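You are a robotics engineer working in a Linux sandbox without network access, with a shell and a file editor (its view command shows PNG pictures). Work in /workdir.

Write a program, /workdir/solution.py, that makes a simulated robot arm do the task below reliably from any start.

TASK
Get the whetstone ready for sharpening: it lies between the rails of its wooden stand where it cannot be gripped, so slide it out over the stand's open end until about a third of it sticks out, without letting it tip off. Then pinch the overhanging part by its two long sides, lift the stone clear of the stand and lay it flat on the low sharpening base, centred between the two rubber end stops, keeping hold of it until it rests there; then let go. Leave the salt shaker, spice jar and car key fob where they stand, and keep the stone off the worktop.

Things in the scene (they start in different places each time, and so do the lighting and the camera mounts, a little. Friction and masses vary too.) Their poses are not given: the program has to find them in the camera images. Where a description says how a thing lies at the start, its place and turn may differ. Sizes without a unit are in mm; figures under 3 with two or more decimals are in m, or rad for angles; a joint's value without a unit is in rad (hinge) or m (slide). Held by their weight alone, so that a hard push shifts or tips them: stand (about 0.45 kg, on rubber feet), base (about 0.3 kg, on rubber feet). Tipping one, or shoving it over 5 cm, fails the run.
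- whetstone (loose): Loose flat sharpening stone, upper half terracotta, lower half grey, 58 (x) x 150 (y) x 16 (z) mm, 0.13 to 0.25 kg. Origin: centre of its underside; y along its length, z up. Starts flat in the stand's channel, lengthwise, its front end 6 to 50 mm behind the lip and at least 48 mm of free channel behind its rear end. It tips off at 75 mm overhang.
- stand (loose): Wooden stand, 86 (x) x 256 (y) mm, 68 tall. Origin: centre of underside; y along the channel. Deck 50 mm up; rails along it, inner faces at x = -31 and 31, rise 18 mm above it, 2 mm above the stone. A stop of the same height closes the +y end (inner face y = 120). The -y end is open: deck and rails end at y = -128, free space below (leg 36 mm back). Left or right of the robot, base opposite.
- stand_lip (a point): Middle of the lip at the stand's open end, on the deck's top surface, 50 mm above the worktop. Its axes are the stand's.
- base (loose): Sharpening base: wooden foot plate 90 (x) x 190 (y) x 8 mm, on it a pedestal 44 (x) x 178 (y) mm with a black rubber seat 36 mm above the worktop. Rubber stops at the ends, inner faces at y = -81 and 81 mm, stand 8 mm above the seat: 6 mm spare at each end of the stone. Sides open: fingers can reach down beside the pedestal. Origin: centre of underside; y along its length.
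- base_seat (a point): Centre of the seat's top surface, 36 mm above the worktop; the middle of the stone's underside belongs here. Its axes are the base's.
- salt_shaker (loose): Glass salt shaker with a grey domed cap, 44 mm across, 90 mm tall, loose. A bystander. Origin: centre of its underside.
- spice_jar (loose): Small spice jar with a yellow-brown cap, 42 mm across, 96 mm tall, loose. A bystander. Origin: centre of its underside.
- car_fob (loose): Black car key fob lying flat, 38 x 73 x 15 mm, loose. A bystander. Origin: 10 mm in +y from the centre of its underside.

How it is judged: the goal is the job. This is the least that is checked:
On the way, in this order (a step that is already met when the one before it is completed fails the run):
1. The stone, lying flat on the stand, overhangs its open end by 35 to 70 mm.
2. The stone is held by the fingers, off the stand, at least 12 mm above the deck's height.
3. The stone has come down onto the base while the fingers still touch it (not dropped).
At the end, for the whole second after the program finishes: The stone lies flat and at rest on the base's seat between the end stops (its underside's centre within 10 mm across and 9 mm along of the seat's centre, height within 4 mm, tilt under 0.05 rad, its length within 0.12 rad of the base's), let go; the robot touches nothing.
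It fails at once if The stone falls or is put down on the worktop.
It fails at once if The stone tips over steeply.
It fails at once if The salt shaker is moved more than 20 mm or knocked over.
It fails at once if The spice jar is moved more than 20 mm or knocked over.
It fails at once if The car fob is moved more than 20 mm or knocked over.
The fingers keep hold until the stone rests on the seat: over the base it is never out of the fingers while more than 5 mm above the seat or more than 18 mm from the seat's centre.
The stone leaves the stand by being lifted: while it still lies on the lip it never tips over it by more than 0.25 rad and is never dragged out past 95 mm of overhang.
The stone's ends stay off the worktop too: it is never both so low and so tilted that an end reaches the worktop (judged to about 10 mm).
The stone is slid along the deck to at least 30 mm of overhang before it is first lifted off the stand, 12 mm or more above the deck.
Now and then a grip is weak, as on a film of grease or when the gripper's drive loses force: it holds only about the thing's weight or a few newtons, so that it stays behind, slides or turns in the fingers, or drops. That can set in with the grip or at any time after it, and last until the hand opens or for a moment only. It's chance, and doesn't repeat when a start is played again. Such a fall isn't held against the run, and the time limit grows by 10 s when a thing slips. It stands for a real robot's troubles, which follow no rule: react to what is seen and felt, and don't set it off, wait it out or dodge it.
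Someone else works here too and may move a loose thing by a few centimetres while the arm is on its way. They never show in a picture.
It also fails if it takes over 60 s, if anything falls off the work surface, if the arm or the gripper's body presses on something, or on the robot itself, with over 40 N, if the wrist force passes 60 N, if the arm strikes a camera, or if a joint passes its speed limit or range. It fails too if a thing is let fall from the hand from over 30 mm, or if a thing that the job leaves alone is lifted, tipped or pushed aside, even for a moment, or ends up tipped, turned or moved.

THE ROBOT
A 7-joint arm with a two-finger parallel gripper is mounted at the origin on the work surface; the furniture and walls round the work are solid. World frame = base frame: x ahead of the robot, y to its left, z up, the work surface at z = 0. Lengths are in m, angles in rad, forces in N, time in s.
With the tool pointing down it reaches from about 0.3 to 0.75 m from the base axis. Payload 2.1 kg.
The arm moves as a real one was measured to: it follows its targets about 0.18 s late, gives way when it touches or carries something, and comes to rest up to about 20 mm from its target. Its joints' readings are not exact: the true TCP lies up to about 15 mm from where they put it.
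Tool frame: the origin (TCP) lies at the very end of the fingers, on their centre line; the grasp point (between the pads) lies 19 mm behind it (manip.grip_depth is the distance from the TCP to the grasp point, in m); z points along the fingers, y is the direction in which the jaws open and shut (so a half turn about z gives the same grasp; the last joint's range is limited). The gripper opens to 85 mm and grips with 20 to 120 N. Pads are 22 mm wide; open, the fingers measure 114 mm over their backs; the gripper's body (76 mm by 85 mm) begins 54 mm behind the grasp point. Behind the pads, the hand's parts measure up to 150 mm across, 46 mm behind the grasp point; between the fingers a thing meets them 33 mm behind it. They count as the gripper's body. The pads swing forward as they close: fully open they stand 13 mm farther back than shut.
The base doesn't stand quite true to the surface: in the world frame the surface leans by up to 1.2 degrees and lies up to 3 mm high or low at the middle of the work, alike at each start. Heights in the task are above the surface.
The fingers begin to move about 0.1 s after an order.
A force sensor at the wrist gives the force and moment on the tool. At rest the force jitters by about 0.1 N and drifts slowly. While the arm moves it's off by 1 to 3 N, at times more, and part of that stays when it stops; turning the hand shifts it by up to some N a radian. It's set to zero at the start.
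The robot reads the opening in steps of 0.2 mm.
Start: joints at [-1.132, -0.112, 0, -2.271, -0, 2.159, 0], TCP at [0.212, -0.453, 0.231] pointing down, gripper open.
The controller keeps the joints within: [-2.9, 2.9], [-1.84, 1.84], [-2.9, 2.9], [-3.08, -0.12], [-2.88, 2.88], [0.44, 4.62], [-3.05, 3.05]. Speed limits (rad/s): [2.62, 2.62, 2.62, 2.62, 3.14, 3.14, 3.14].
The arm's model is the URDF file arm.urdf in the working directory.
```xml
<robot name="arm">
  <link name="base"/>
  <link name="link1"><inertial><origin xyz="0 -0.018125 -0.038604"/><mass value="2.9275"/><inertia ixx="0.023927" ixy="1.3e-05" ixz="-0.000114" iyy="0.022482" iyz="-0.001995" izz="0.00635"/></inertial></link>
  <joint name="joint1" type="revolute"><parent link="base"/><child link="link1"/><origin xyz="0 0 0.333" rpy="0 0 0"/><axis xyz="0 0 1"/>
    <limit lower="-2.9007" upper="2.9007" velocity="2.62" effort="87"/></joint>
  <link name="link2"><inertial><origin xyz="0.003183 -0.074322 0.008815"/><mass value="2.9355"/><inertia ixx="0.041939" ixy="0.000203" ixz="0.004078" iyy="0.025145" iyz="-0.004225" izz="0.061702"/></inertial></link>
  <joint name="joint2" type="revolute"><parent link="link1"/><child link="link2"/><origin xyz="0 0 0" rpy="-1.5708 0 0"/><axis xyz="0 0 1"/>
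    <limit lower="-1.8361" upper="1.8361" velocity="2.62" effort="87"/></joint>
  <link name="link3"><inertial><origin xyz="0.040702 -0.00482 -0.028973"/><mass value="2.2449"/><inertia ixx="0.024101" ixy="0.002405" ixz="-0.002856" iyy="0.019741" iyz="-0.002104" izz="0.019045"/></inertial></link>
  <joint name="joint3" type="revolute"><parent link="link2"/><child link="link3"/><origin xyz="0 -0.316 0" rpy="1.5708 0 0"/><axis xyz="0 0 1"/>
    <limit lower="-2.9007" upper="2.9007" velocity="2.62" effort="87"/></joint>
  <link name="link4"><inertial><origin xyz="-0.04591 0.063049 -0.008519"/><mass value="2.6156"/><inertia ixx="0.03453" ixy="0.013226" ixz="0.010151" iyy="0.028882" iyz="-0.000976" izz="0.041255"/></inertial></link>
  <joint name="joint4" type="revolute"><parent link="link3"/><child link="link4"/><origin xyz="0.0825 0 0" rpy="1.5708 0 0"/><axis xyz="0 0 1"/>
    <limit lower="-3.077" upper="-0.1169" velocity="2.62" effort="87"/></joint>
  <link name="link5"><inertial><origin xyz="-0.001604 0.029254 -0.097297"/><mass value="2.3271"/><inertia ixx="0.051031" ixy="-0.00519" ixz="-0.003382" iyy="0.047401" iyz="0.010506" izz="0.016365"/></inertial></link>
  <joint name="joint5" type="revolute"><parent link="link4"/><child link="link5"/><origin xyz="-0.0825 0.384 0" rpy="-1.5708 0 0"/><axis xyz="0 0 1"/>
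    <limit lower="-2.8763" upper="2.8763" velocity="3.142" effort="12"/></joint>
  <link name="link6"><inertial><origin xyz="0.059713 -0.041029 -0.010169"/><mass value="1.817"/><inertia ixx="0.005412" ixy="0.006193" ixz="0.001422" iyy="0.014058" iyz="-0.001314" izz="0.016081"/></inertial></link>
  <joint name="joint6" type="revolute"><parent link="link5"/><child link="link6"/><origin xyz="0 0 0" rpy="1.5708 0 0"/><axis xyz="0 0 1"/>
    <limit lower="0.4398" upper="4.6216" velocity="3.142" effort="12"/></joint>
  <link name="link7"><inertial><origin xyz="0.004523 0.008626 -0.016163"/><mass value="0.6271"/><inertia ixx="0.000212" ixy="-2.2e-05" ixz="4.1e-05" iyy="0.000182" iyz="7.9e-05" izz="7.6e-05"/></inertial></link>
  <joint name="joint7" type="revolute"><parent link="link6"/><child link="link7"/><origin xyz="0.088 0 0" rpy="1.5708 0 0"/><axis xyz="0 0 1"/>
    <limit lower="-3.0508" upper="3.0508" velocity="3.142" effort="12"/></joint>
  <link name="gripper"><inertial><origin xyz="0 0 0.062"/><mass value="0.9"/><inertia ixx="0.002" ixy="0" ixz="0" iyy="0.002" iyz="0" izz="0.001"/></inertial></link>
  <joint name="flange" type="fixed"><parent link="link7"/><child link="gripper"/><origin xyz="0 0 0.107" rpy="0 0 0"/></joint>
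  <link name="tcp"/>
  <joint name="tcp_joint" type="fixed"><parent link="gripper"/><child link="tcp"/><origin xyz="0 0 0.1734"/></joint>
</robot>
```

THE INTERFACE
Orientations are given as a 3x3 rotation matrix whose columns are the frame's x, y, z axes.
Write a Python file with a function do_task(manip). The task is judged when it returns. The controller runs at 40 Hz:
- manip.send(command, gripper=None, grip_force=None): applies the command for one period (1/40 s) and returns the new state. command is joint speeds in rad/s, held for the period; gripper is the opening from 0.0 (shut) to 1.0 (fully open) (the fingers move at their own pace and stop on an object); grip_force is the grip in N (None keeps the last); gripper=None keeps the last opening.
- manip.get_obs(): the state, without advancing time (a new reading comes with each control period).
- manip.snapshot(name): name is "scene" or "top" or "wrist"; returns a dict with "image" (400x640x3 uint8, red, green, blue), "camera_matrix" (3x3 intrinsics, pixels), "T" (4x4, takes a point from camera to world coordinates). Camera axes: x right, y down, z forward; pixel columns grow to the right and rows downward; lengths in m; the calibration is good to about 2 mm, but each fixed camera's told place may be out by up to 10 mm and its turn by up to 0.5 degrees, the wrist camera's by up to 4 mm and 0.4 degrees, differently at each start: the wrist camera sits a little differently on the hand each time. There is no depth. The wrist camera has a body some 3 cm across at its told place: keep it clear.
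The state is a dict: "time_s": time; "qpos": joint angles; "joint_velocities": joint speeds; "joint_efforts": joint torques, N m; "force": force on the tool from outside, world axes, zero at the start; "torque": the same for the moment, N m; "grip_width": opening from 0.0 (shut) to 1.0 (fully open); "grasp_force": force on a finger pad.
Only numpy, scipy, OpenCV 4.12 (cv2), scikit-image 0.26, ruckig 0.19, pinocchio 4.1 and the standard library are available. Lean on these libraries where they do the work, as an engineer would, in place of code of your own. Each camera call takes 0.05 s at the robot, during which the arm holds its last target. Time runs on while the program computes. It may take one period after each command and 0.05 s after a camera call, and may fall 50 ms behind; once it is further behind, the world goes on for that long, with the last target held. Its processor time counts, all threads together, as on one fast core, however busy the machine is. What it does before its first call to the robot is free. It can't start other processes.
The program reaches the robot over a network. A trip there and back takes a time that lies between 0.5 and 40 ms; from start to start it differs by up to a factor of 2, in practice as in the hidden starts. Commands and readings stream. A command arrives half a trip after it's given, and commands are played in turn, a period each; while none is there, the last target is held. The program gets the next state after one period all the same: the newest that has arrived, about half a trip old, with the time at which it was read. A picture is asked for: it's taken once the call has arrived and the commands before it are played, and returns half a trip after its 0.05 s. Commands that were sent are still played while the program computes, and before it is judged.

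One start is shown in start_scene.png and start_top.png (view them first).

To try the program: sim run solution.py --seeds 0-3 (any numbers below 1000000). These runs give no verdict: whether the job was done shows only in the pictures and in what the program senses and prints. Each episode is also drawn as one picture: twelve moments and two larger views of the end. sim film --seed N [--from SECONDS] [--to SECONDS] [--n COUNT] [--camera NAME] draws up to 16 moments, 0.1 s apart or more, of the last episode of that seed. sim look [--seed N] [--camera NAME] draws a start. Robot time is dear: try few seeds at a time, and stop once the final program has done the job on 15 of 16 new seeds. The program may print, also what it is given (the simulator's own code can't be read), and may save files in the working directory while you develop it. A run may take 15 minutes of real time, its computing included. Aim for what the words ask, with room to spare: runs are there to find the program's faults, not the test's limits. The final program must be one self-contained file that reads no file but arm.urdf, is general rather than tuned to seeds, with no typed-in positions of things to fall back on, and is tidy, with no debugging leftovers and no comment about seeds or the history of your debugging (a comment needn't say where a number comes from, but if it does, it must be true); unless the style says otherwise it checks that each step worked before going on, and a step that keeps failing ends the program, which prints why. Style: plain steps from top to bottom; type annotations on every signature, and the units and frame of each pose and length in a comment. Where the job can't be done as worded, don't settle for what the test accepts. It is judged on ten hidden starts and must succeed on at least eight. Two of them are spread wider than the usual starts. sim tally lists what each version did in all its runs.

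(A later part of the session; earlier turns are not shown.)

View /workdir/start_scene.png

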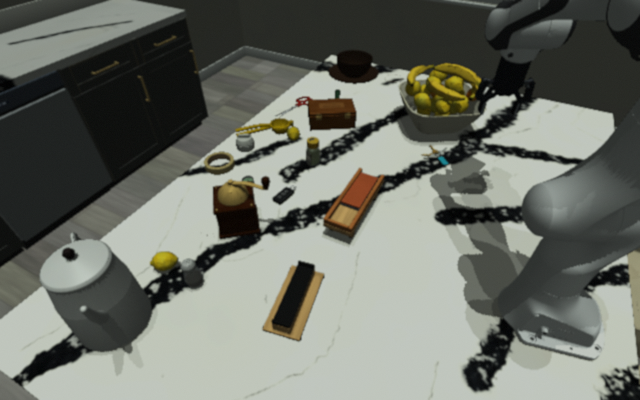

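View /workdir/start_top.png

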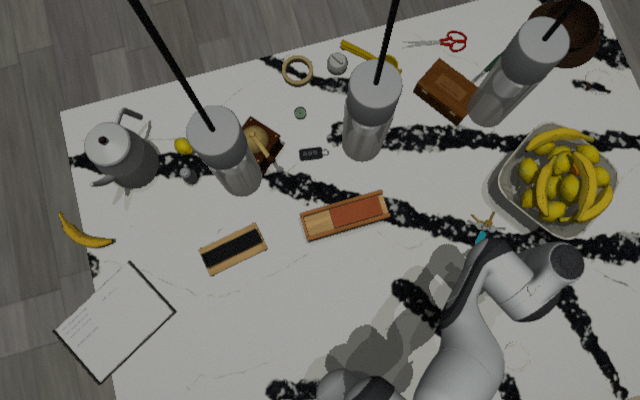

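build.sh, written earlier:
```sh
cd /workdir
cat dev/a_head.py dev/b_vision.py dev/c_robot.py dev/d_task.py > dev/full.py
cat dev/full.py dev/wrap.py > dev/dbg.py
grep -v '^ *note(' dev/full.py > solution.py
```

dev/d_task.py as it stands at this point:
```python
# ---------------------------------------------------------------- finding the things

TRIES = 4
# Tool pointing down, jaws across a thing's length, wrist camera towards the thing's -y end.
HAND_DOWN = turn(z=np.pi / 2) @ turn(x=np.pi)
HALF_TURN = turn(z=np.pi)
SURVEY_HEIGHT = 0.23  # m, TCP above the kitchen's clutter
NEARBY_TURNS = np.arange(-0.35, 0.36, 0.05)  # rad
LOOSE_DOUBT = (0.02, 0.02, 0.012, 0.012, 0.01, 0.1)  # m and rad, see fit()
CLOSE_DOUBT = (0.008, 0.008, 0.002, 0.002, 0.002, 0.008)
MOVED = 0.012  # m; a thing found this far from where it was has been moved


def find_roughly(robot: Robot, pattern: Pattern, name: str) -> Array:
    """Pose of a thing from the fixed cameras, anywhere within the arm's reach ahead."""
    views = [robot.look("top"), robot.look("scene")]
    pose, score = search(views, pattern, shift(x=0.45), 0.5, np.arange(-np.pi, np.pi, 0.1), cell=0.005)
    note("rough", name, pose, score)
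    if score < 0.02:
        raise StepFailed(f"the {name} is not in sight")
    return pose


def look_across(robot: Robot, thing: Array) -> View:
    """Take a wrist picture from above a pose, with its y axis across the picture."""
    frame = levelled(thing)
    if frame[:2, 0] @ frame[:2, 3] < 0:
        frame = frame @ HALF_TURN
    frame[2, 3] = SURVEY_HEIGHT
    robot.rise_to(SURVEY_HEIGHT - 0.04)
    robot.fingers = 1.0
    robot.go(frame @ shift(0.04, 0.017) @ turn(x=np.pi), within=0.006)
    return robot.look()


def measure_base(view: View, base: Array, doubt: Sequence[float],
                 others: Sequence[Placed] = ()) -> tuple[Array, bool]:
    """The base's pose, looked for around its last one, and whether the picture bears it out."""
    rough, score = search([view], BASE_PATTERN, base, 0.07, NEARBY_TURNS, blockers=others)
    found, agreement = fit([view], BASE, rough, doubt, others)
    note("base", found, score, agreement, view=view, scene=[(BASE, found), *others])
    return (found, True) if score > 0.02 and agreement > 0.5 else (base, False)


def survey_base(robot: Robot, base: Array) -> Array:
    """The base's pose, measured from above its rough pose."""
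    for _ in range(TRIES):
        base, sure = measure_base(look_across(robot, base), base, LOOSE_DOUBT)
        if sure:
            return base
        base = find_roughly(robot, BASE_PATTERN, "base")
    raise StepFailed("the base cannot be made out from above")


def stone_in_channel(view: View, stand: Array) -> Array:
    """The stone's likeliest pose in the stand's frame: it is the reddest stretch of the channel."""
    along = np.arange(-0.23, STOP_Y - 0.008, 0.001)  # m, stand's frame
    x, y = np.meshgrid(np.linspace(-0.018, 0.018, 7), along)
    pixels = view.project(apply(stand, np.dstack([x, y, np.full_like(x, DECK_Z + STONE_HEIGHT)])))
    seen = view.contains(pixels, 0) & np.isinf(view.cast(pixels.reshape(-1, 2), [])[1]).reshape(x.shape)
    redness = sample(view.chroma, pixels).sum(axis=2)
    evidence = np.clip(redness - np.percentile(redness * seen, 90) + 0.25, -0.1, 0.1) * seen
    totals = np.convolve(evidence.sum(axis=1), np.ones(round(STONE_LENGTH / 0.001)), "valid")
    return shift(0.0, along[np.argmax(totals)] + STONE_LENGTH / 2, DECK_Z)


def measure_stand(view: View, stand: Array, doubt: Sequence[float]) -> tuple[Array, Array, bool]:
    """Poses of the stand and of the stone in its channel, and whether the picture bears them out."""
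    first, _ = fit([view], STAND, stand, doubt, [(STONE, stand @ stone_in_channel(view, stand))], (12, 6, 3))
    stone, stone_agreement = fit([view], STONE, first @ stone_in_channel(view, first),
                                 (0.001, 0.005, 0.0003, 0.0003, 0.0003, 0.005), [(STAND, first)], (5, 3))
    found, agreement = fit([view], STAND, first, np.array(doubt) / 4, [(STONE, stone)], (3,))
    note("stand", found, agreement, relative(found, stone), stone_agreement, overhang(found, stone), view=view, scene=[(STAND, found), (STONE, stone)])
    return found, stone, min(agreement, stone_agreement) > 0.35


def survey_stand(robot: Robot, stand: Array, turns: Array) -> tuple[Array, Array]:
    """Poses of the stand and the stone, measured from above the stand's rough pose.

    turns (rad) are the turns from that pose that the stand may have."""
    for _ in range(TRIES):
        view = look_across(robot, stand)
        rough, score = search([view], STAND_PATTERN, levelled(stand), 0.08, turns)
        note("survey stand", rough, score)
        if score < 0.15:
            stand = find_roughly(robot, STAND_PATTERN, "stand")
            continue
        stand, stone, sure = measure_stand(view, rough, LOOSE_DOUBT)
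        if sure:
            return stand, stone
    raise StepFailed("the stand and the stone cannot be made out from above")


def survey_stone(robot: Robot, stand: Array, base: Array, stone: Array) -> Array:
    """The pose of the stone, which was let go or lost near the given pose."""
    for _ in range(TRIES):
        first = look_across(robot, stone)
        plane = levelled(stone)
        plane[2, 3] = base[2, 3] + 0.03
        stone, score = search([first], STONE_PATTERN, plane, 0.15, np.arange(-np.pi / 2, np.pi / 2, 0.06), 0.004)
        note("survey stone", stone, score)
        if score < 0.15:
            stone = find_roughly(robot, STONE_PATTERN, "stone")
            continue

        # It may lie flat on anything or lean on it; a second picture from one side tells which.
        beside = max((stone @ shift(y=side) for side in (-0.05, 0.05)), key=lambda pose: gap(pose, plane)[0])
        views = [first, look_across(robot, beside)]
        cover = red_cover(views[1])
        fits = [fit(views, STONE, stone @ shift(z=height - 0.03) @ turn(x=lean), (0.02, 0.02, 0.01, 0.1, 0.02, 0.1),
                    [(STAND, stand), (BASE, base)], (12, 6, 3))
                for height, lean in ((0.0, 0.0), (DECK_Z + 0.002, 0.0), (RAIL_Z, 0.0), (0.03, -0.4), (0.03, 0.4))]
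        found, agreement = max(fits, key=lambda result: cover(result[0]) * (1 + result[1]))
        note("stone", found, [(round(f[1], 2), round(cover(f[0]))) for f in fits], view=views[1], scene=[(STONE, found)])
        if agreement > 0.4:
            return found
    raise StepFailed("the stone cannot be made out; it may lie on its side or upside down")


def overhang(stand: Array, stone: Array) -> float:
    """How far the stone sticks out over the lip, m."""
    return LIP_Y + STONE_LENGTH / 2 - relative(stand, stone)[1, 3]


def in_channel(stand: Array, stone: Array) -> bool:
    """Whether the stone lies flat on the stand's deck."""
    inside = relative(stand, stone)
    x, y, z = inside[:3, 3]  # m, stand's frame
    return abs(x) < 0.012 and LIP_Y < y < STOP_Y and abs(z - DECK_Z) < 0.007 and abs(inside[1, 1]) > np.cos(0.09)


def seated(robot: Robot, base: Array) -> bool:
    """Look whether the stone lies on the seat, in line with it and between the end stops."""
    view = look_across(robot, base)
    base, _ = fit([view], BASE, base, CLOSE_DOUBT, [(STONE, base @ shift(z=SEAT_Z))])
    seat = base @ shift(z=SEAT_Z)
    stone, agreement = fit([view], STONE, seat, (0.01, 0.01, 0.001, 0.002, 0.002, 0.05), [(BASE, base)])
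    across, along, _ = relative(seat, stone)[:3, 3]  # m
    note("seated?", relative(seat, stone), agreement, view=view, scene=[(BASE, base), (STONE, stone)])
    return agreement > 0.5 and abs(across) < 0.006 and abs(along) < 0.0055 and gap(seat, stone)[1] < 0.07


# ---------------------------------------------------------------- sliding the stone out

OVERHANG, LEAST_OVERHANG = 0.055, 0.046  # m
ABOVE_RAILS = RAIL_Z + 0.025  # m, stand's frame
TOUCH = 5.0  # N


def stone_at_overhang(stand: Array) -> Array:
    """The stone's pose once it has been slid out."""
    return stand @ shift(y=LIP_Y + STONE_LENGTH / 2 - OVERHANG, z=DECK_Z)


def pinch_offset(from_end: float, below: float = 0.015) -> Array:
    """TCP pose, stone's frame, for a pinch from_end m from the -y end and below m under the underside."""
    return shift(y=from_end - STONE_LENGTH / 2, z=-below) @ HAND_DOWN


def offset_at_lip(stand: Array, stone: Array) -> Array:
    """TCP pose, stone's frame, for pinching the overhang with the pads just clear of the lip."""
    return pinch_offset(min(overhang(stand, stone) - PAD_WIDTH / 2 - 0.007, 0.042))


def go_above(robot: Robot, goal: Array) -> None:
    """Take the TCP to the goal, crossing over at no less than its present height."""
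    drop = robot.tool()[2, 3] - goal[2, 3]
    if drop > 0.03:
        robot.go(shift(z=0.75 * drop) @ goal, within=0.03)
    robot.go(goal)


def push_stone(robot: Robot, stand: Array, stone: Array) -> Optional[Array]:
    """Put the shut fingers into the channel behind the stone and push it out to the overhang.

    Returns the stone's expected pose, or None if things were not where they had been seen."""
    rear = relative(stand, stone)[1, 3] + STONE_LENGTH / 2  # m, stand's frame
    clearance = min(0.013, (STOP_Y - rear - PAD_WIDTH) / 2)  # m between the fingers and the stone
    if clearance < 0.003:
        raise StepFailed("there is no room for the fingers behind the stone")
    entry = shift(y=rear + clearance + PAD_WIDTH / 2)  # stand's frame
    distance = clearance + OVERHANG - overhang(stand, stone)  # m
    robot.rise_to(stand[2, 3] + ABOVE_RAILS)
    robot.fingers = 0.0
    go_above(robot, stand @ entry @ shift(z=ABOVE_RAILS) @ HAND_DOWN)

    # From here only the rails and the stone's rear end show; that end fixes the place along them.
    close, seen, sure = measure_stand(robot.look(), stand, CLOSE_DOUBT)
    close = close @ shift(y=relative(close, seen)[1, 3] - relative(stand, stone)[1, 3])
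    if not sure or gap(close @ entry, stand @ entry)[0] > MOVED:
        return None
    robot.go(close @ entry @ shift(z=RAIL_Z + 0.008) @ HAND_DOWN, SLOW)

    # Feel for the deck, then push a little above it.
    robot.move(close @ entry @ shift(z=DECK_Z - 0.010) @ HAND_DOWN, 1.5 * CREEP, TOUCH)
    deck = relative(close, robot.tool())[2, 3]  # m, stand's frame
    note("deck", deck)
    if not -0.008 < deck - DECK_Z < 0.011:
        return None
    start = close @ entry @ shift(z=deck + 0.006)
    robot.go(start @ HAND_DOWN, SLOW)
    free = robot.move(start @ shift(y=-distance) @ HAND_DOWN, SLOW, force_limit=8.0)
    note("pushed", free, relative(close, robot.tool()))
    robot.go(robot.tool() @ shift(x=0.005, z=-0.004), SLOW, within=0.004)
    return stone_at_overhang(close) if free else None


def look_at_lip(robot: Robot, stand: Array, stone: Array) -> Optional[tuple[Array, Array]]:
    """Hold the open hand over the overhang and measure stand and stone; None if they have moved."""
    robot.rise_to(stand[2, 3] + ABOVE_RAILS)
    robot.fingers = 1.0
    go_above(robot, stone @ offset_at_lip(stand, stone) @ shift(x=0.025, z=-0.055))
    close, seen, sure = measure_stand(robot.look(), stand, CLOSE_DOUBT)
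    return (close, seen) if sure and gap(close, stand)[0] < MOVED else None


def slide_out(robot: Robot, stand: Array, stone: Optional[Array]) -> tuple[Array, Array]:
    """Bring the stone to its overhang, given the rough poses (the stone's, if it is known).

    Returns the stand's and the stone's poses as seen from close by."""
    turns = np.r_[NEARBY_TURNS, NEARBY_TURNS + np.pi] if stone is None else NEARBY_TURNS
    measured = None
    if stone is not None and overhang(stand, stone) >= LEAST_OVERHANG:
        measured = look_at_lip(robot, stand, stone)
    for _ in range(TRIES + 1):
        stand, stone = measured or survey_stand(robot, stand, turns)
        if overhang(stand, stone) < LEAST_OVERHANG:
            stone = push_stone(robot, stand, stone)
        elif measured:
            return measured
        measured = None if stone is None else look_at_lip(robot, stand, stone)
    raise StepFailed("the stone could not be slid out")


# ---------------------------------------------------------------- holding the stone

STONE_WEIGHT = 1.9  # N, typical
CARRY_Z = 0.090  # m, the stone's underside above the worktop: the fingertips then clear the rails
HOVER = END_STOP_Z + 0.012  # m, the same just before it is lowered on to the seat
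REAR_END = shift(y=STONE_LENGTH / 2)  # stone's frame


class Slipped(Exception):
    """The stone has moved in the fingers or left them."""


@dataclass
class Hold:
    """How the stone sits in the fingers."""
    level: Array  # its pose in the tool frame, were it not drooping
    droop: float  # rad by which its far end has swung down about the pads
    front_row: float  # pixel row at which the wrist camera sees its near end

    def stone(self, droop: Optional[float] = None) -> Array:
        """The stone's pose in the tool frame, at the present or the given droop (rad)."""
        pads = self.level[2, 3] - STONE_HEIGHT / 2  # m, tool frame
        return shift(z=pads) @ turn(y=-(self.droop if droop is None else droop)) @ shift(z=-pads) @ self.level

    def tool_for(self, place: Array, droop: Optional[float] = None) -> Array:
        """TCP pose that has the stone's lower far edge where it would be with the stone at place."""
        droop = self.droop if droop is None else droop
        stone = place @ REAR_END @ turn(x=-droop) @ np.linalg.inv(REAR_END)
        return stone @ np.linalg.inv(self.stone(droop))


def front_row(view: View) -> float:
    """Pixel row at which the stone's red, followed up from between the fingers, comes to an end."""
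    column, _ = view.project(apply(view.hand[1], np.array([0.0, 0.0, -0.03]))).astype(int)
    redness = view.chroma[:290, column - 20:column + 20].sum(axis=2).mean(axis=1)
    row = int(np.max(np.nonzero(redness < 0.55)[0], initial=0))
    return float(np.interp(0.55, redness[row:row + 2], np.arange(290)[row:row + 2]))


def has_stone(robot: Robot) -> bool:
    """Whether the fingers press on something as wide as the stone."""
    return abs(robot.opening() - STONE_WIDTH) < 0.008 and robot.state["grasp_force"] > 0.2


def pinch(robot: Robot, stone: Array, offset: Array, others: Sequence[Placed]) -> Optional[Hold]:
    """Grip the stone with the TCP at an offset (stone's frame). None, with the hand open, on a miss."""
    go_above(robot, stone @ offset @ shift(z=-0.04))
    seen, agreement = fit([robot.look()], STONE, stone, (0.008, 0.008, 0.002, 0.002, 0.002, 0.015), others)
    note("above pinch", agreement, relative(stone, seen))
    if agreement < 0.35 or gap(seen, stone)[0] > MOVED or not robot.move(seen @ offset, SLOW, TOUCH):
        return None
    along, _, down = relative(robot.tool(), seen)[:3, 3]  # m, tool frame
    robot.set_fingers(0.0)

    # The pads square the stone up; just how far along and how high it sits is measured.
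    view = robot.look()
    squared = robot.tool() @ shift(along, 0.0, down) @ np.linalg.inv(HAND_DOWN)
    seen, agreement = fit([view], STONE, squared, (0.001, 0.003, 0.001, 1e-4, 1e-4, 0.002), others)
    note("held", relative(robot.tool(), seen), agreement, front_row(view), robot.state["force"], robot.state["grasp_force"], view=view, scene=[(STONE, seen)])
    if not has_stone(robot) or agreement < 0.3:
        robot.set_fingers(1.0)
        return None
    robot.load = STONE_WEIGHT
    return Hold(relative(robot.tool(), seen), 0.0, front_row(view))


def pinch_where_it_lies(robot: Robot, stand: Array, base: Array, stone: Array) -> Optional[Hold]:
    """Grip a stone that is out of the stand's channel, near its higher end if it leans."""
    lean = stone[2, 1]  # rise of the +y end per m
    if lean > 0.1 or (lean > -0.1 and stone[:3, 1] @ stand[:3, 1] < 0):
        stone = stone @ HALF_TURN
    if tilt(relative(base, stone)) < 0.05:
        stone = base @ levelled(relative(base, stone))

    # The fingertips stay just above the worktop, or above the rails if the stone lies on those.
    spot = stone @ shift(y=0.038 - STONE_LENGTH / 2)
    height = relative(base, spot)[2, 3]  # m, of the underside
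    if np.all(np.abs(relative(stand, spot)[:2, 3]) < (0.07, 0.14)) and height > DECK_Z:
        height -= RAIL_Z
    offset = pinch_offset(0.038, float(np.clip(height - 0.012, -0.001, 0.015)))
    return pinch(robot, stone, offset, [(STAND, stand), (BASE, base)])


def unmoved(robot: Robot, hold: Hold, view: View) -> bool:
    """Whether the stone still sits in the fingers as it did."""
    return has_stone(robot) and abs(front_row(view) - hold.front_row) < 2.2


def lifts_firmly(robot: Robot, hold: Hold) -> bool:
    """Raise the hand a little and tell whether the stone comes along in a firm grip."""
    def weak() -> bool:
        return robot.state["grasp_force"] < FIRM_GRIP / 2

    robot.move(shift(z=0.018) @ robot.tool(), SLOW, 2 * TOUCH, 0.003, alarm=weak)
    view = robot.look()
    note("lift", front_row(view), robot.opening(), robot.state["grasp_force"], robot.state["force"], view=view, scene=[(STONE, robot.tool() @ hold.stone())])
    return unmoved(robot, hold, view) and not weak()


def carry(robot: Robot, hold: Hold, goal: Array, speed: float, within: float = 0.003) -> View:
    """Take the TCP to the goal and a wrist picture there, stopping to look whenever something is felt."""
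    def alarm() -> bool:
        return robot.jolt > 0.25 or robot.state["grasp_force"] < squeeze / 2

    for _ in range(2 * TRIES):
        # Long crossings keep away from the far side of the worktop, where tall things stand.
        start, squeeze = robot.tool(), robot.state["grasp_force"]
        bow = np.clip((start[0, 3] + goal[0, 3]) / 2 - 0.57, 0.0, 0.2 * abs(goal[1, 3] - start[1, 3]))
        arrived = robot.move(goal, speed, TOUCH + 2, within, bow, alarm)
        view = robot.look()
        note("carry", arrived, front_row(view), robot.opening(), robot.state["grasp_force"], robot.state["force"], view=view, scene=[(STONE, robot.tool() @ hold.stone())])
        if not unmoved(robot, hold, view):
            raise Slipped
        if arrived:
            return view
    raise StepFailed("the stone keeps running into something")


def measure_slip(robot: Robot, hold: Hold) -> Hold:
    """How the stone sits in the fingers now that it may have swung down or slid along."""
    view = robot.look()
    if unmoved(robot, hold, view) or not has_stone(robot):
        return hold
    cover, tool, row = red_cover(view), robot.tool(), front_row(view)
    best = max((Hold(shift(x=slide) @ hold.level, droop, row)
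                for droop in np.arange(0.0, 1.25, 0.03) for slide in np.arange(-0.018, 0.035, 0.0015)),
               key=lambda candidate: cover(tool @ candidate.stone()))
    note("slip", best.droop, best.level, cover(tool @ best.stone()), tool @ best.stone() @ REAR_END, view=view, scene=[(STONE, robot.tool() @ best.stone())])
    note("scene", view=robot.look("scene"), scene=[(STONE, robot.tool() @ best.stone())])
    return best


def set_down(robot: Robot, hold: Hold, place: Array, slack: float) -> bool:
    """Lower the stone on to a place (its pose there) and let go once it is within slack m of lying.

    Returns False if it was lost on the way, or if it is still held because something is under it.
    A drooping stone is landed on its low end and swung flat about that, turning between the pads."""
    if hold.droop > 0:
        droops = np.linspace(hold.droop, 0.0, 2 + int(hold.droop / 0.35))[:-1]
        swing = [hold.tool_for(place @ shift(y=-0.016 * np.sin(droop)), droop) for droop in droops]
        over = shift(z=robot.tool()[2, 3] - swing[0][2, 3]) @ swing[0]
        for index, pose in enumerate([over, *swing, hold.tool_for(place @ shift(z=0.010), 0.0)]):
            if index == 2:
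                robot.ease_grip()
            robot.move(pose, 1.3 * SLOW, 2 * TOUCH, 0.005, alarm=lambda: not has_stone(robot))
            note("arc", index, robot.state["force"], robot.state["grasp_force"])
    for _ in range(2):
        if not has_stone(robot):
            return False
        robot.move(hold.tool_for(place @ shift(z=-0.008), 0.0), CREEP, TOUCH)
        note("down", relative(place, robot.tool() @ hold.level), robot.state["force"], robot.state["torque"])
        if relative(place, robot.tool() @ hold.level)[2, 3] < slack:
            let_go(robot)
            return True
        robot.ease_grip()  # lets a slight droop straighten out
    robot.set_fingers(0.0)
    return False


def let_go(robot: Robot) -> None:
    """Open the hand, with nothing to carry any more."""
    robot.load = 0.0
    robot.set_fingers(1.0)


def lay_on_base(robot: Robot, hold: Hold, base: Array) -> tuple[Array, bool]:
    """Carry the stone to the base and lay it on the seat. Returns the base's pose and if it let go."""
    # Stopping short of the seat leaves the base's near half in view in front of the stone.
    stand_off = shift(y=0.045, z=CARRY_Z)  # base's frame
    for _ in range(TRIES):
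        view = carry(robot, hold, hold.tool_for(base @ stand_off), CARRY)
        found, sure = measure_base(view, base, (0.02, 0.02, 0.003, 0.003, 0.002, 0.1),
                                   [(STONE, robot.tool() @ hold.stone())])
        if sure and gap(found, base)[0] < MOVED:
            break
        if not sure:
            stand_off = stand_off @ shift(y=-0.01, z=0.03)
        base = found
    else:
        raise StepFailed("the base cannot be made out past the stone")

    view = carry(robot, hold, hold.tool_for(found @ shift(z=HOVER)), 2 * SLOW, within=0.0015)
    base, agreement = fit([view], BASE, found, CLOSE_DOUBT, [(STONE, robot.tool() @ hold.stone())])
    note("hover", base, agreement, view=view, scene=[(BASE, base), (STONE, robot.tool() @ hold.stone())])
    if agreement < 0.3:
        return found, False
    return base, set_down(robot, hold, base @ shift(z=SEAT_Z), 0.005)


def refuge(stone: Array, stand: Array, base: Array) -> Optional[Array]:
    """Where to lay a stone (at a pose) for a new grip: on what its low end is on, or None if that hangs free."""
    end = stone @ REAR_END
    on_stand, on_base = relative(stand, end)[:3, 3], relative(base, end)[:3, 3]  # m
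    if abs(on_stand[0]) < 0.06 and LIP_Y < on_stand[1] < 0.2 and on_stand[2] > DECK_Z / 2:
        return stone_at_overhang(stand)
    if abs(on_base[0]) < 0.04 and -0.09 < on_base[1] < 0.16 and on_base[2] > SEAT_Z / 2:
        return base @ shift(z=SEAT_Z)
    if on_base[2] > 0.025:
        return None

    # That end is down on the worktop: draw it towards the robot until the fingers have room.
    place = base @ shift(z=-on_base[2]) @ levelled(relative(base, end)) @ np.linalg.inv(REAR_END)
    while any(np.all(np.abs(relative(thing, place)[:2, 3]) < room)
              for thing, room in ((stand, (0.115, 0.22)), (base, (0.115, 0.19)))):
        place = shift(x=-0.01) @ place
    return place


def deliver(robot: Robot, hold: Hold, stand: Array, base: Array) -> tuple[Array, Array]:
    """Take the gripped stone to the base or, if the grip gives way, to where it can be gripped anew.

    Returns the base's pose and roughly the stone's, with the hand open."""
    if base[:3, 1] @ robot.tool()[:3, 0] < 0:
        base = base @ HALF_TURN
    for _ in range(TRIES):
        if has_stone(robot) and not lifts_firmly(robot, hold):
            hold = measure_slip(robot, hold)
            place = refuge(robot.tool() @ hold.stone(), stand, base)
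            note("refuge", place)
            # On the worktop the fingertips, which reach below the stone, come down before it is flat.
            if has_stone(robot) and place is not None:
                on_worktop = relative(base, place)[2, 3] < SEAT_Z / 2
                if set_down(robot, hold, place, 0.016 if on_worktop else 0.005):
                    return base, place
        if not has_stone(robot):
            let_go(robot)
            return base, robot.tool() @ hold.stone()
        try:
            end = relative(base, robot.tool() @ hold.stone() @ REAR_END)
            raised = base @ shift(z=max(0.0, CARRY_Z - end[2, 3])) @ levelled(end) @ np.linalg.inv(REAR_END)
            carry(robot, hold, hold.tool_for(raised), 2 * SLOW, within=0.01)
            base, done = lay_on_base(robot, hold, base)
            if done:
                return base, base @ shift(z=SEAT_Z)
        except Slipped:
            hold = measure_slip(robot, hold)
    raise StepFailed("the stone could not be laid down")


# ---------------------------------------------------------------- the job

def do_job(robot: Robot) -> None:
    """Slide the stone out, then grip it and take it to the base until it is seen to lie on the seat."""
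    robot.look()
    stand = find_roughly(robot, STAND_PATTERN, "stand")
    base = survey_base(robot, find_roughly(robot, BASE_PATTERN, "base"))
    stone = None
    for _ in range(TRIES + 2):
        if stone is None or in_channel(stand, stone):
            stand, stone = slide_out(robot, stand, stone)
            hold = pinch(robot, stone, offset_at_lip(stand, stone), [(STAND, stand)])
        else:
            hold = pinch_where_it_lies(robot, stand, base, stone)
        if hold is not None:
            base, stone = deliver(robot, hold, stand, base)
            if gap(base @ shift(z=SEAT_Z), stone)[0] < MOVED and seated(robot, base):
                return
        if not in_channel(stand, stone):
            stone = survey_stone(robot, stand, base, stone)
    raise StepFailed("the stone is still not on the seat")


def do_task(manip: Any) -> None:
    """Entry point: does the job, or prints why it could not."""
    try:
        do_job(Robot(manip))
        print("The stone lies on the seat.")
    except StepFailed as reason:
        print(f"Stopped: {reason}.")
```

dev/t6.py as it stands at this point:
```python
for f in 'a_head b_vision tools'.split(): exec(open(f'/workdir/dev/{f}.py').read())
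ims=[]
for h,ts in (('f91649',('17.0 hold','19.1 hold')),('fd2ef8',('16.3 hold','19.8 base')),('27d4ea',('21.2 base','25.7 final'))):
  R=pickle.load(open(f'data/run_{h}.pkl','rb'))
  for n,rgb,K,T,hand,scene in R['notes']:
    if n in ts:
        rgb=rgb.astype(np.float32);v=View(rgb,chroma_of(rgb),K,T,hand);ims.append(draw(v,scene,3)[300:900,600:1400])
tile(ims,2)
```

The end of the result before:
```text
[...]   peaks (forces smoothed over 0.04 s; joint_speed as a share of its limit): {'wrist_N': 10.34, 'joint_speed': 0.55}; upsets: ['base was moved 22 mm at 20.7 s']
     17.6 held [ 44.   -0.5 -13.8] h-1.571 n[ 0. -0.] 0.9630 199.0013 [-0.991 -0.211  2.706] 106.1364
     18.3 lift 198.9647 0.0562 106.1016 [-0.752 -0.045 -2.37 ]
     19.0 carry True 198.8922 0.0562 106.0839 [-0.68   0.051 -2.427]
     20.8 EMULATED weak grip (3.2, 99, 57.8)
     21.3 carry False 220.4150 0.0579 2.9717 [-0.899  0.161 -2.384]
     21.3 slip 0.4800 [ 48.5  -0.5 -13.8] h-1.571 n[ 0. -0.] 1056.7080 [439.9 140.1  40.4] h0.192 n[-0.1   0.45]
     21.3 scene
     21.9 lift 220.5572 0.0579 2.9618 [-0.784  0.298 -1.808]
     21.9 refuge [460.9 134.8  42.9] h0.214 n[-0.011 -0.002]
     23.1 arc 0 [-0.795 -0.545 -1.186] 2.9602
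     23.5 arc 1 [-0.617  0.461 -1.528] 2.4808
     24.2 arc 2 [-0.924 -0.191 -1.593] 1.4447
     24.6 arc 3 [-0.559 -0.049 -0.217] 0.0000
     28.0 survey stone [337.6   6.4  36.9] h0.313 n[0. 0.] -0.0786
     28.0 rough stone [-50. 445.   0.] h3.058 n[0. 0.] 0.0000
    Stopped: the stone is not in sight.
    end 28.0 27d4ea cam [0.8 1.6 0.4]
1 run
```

```bash
cd /workdir; sim film --seed 9 --from 21 --to 28 --n 12; python3 - <<'E'
import pickle,cv2,numpy as np
R=pickle.load(open('data/run_27d4ea.pkl','rb'))
cv2.imwrite('m.png',np.vstack([np.hstack([s['image'][...,::-1] for s in R['snaps'][a:b]]) for a,b in((-7,-4),(-3,None))]))
E
```

View /workdir/m.png

```text
picture: /workdir/pics/part_2_9.png
```

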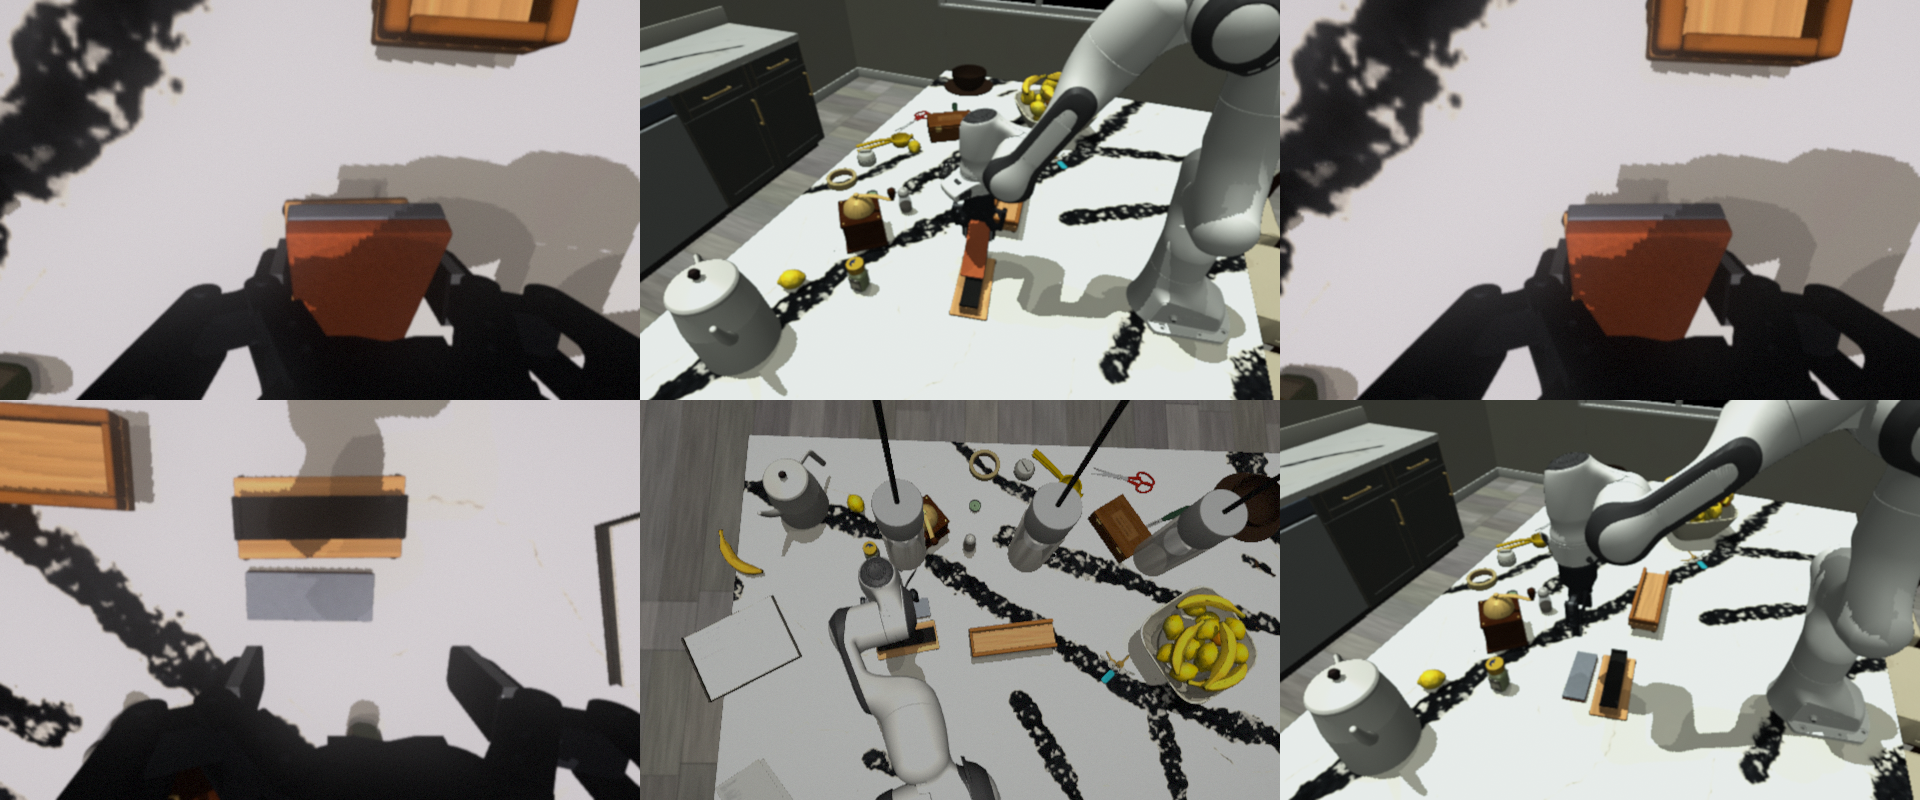

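```bash
cd /workdir; python3 - <<'E'
s=open('dev/d_task.py').read()
def sub(a,b):
    global s
    assert a in s,a
    s=s.replace(a,b)
sub('def refuge(','''def glimpse_base(robot: Robot, stone: Array, base: Array) -> Array:
    """The base's pose from the scene camera, whose error is taken out with the held stone's pose."""
    view = robot.look("scene")
    seen, _ = fit([view], STONE[:1], stone, (0.008, 0.008, 0.008, 1e-4, 1e-4, 1e-4))
    view.camera[:3, 3] += stone[:3, 3] - seen[:3, 3]
    return measure_base(view, base, (0.02, 0.02, 0.001, 0.001, 0.001, 0.1), [(STONE, stone)])[0]


def refuge(''')
sub('''            place = refuge(robot.tool() @ hold.stone(), stand, base)
''','''            stone = robot.tool() @ hold.stone()
            if gap(stone, base)[0] < 0.2:
                base = glimpse_base(robot, stone, base)
            place = refuge(stone, stand, base)
''')
sub('''            note("arc", index, robot.state["force"], robot.state["grasp_force"])
''','''            note("arc", index, robot.state["force"], robot.state["grasp_force"])
            if not has_stone(robot):
                return False
''')
sub('''    note("scene", view=robot.look("scene"), scene=[(STONE, robot.tool() @ best.stone())])
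''','')
sub('''        if not has_stone(robot):
            return False
        robot.move(hold.tool_for(place @ shift(z=-0.008)''','''        robot.move(hold.tool_for(place @ shift(z=-0.008)''')
open('dev/d_task.py','w').write(s)
E
sh dev/build.sh; cat > dev/t7.py <<'E'
exec(open('/workdir/dev/full.py').read());exec(open('/workdir/dev/tools.py').read())
def note(*a,view=None,scene=None): print(a[0],ps(a[1]),a[2:]);ims.append(draw(view,scene)[300:700,400:900])
ims=[]
for h,b in (('27d4ea',shift(.4609,.1348,.006)@turn(z=.214)),('bfd45c',shift(.585,-.26,.004)@turn(z=.18)),('f04783',shift(.56,.17,.007)@turn(z=.17)),('61abcd',shift(.46,-.1,.003)@turn(z=-.2))):
  R=pickle.load(open(f'data/run_{h}.pkl','rb'))
  for n,rgb,K,T,hand,scene in R['notes']:
    if 'scene' in n:
        rgb=rgb.astype(np.float32);v=View(rgb,chroma_of(rgb),K,T.copy(),hand)
        class RR: look=lambda s,c:v
        glimpse_base(RR(),scene[0][1],b)
tile(ims,3)
E
python3 dev/t7.py
```

```text
base [435.5 132.    6. ] h0.211 n[-0. -0.] (0.719836453596751, 0.8741721854304636)
base [ 561.  -258.5    3.9] h0.144 n[-0. -0.] (0.4897266626358032, 0.6904761904761905)
base [534.4 190.7   7. ] h0.158 n[-0. -0.] (0.814916342496872, 0.6654929577464789)
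base [538.8 184.3   7. ] h0.157 n[-0. -0.] (0.8311986923217773, 0.6866197183098591)
base [475.9 -88.    3. ] h-0.191 n[-0. -0.] (0.09682892511288325, 0.75)
```

```bash
cd /workdir; python3 - <<'E'
s=open('dev/d_task.py').read()
def sub(a,b):
    global s
    assert a in s,a
    s=s.replace(a,b)
sub('''    """The base's pose from the scene camera, whose error is taken out with the held stone's pose."""
    view = robot.look("scene")
    seen, _ = fit([view], STONE[:1], stone, (0.008, 0.008, 0.008, 1e-4, 1e-4, 1e-4))
    view.camera[:3, 3] += stone[:3, 3] - seen[:3, 3]
''','''    """The base's pose, seen past the held stone (at a pose) without moving the arm."""
    if relative(base, stone)[1, 3] > 0:
        view = robot.look()
    else:  # the stone hides the base from the wrist, but serves to correct the scene camera's place
        view = robot.look("scene")
        seen, _ = fit([view], STONE[:1], stone, (0.008, 0.008, 0.008, 1e-4, 1e-4, 1e-4))
        view.camera[:3, 3] += stone[:3, 3] - seen[:3, 3]
''')
sub('''    frame[2, 3] = SURVEY_HEIGHT
''','''    goal = frame @ shift(0.04, 0.017) @ turn(x=np.pi)
    goal[:2, 3] *= min(1.0, SURVEY_REACH / np.linalg.norm(goal[:2, 3]))
    goal[2, 3] = SURVEY_HEIGHT
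''')
sub("robot.go(frame @ shift(0.04, 0.017) @ turn(x=np.pi), within","robot.go(goal, within")
sub("NEARBY_TURNS = ","SURVEY_REACH = 0.73  # m from the robot's axis\nNEARBY_TURNS = ")
sub('''    robot.go(start @ HAND_DOWN, SLOW)
''','''    robot.go(start @ HAND_DOWN, SLOW)
    note("last look", stone_in_channel(robot.look(), close), relative(stand, stone))
    if gap(stone_in_channel(robot.look(), close), relative(stand, stone))[0] > 0.008:
        return None
''')
sub("shift(z=SEAT_Z), 0.005)","shift(z=SEAT_Z), 0.006)");sub("if on_worktop else 0.005","if on_worktop else 0.006")
open('dev/d_task.py','w').write(s)
E
sh dev/build.sh; sim run dev/dbg.py --seeds 11-18 > b1.txt; grep -E 'seed|peaks|last look|deck|above pinch|held|False|slip|refuge|down|seated|Stopped|lies|Error|end ' b1.txt | grep -v drawn | cut -c1-170; grep -E ' stand \[' b1.txt | awk '{print $1,$(NF-1),$NF}' | tr '\n' ';'
```

```text
seed 11: ran (32.63 s, 1.62 s of it while the program computed)
  peaks (forces smoothed over 0.04 s; joint_speed as a share of its limit): {'wrist_N': 11.72, 'joint_speed': 0.55}
     10.0 deck 0.0528
     10.5 last look [  0. -31.  50.] h-0.000 n[0. 0.] [  0.7 -31.4  49.9] h0.002 n[0.001 0.   ]
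     15.5 above pinch 0.8000 [-0.1  2.4 -0.1] h-0.002 n[ 0. -0.]
     16.9 held [ 37.8  -0.3 -14. ] h-1.571 n[-0. -0.] 1.0000 192.8037 [0.437 0.584 1.424] 106.0458
     20.8 carry False 196.6042 0.0560 111.0485 [-0.616  2.671  3.027]
     20.8 slip 0.0600 [ 39.3  -0.3 -14. ] h-1.571 n[-0. -0.] 1665.1860 [ 603.8 -157.1   54.8] h-0.182 n[-0.005  0.059]
     27.8 down [ 0.1 -2.1  3.3] h-0.001 n[-0.002  0.001] [ 0.058  0.171 -0.102] [-0.006  0.142  0.023]
     31.1 seated? [-0.  -4.2  0.3] h0.004 n[0. 0.] 0.9906
    The stone lies on the seat.
    end 31.1 311058 cam [-2.4  1.2 -1.6]
seed 12: ran (30.23 s, 1.47 s of it while the program computed)
  peaks (forces smoothed over 0.04 s; joint_speed as a share of its limit): {'wrist_N': 7.38, 'joint_speed': 0.53}
     11.1 deck 0.0527
     11.5 last look [  0. -46.  50.] h-0.000 n[0. 0.] [  0.7 -47.3  50.7] h-0.004 n[0. 0.]
     16.1 above pinch 0.9853 [-0.1  2.2  0.4] h0.005 n[-0.  0.]
     17.8 held [ 41.1  -0.3 -13.6] h-1.571 n[-0. -0.] 0.9818 190.4109 [-0.441 -0.045  2.295] 105.9587
     25.4 down [ 1.2 -0.   2.2] h0.001 n[-0.003 -0.002] [-1.883 -0.833  1.976] [0.09  0.544 0.187]
     28.7 seated? [ 1.7 -2.1  1.2] h-0.004 n[-0.  0.] 1.0000
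    The stone lies on the seat.
    end 28.7 7c82ad cam [1.6 0.  1.6]
seed 13: ran (34.26 s, 1.61 s of it while the program computed)
  peaks (forces smoothed over 0.04 s; joint_speed as a share of its limit): {'wrist_N': 14.24, 'joint_speed': 0.52}; upsets: ['base was moved 32 mm at 3.3 s']
     11.0 deck 0.0526
     11.5 last look [  0. -34.  50.] h-0.000 n[0. 0.] [  0.6 -35.   50.1] h-0.006 n[ 0. -0.]
     16.2 above pinch 0.9559 [-0.4  1.8  0.2] h0.005 n[-0.  0.]
     17.9 held [ 40.   -0.4 -13.5] h-1.571 n[-0. -0.] 1.0000 193.3676 [-0.963  0.07   3.888] 105.7524
     22.9 carry False 197.4565 0.0560 109.6588 [ 0.903  0.355 -1.371]
     22.9 slip 0.0600 [ 40.   -0.4 -13.5] h-1.571 n[-0. -0.] 1725.8031 [580.5 312.3  80.6] h-0.245 n[0.    0.057]
     29.4 down [ 1.1 -0.7  3.3] h0.001 n[-0.003 -0.002] [-1.426 -1.654  4.899] [-0.356  0.561  0.065]
     32.7 seated? [ 1.  -2.2  0.9] h-0.004 n[-0. -0.] 0.9245
    The stone lies on the seat.
    end 32.7 c5848b cam [0.4 2.  1.2]
seed 14: ran (30.52 s, 1.45 s of it while the program computed)
  peaks (forces smoothed over 0.04 s; joint_speed as a share of its limit): {'wrist_N': 6.69, 'joint_speed': 0.53}
     11.3 deck 0.0510
     11.7 last look [  0. -13.  50.] h-0.000 n[0. 0.] [ -0.1 -13.7  50.3] h0.001 n[0.001 0.   ]
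     16.7 above pinch 0.9412 [0.2 2.4 1.3] h0.003 n[-0.  0.]
     18.4 held [ 38.5  -0.3 -13.9] h-1.571 n[ 0. -0.] 0.7500 193.2131 [-0.551  0.043  1.528] 106.2590
     25.7 down [ 1.1 -0.8  2.2] h0.001 n[-0.003  0.001] [-1.504  0.059  0.748] [0.137 0.419 0.15 ]
     29.1 seated? [ 2.  -1.8  1.1] h-0.005 n[-0. -0.] 0.7816
    The stone lies on the seat.
    end 29.1 433b14 cam [-1.2  1.2 -0.4]
seed 15: ran (28.17 s, 1.37 s of it while the program computed)
  peaks (forces smoothed over 0.04 s; joint_speed as a share of its limit): {'wrist_N': 7.28, 'joint_speed': 0.55}
     10.0 deck 0.0536
     10.8 last look [  0. -12.  50.] h-0.000 n[0. 0.] [  0.7 -13.1  50. ] h0.000 n[0. 0.]
     16.1 above pinch 0.7867 [-1.   0.  -0.4] h0.002 n[-0. -0.]
     17.6 held [ 41.2  -0.3 -14.1] h-1.571 n[-0. -0.] 0.9444 192.1764 [-0.061 -0.189  1.791] 106.0012
     23.4 down [0.5 0.5 1.7] h-0.001 n[0. 0.] [-0.768  0.139  0.007] [-0.015  0.22  -0.005]
     26.7 seated? [-0.1 -0.7  1. ] h0.004 n[-0.  0.] 0.9434
    The stone lies on the seat.
    end 26.7 de2d86 cam [ 1.2 -3.6  2. ]
seed 16: ran (30.54 s, 1.5 s of it while the program computed)
  peaks (forces smoothed over 0.04 s; joint_speed as a share of its limit): {'wrist_N': 6.99, 'joint_speed': 0.55}; upsets: ['base was moved 20 mm at 2.9 s']
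     10.8 deck 0.0524
     11.2 last look [  0. -39.  50.] h-0.000 n[0. 0.] [  0.5 -39.6  50.1] h-0.001 n[ 0. -0.]
     16.2 above pinch 0.9545 [-0.   2.8  0.1] h0.005 n[-0.  0.]
     18.0 held [ 45.   -0.1 -13.7] h-1.571 n[ 0. -0.] 0.6604 207.5189 [-0.382  0.501  1.592] 106.1239
     19.2 carry False 207.4078 0.0562 106.2366 [ 0.155  1.143 -2.076]
     25.7 down [ 0.6 -0.6  1.5] h-0.002 n[-0.001  0.   ] [-1.077  0.414  0.021] [-0.105  0.307  0.026]
     29.0 seated? [ 0.5 -2.9  0.3] h-0.006 n[0. 0.] 0.8019
    The stone lies on the seat.
    end 29.0 778d96 cam [-1.6 -0.4  1.2]
seed 17: ran (27.72 s, 1.52 s of it while the program computed)
  peaks (forces smoothed over 0.04 s; joint_speed as a share of its limit): {'wrist_N': 7.49, 'joint_speed': 0.56}
     10.2 deck 0.0531
     10.6 last look [  0. -36.  50.] h-0.000 n[0. 0.] [ -1.  -36.5  50. ] h0.001 n[0. 0.]
     15.7 above pinch 0.8919 [-0.3 -0.1  0.3] h0.002 n[-0.  0.]
     17.2 held [ 40.8  -0.1 -14.5] h-1.571 n[-0. -0.] 0.6727 189.8926 [-0.017 -0.135  1.797] 105.7189
     22.9 down [0.4 1.3 0.9] h-0.001 n[ 0. -0.] [-0.905  0.067  0.587] [-0.085  0.311 -0.02 ]
     26.3 seated? [-0.   0.7  1.1] h0.004 n[-0. -0.] 0.9811
    The stone lies on the seat.
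    end 26.3 3ffb0c cam [ 2.8 -0.4  2. ]
seed 18: ran (30.57 s, 1.57 s of it while the program computed)
  peaks (forces smoothed over 0.04 s; joint_speed as a share of its limit): {'wrist_N': 6.94, 'joint_speed': 0.54}; upsets: ['base was moved 35 mm at 20.9 s']
     10.9 deck 0.0518
     11.3 last look [  0. -34.  50.] h-0.000 n[0. 0.] [ -0.3 -33.8  50.1] h0.004 n[0. 0.]
     16.0 above pinch 0.9605 [ 0.1 -0.7  0.5] h-0.003 n[0. 0.]
     17.8 held [ 41.1  -0.2 -13.4] h-1.571 n[-0. -0.] 1.0000 201.4723 [ 1.242 -0.566  1.645] 105.8943
     25.7 down [ 0.3 -0.3  1.5] h-0.001 n[ 0. -0.] [-0.47  -0.664  0.62 ] [0.044 0.344 0.14 ]
     29.1 seated? [ 0.1 -1.   0.9] h-0.001 n[-0. -0.] 0.9717
    The stone lies on the seat.
    end 29.1 6e7b7b cam [-2.   0.8  1.6]
0.0 0.] 0.8293;4.9 0.] 0.9535;4.9 0.5347 -0.0216;8.1 1.0000 -0.0245;14.7 0.9885 0.0545;0.0 0.] 0.7452;6.0 0.] 0.9214;6.0 0.9829 -0.0057;9.1 0.8000 -0.0108;15.3 1.0000 0.0527;0.0 0.] 0.5239;6.0 0.] 0.8549;6.0 0.9486 -0.0180;9.1 0.9032 -0.0222;15.3 0.9600 0.0533;0.0 0.] 0.7049;6.1 0.] 0.9106;6.1 0.9943 -0.0393;9.3 1.0000 -0.0452;15.9 0.9722 0.0541;0.0 0.] 0.7220;5.0 0.] 0.8966;5.0 0.5417 -0.0399;8.2 0.9200 -0.0446;15.3 0.9773 0.0539;0.0 0.] 0.6974;5.7 0.] 0.8303;5.7 0.3655 -0.0134;8.8 0.8800 -0.0182;15.4 0.9857 0.0490;0.0 0.] 0.5089;5.1 0.] 0.8661;5.1 0.9868 -0.0165;8.2 1.0000 -0.0201;14.9 0.9403 0.0534;0.0 0.] 0.6841;5.7 0.] 0.9588;5.7 0.7516 -0.0192;8.9 0.9048 -0.0240;15.2 0.9419 0.0530;
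```

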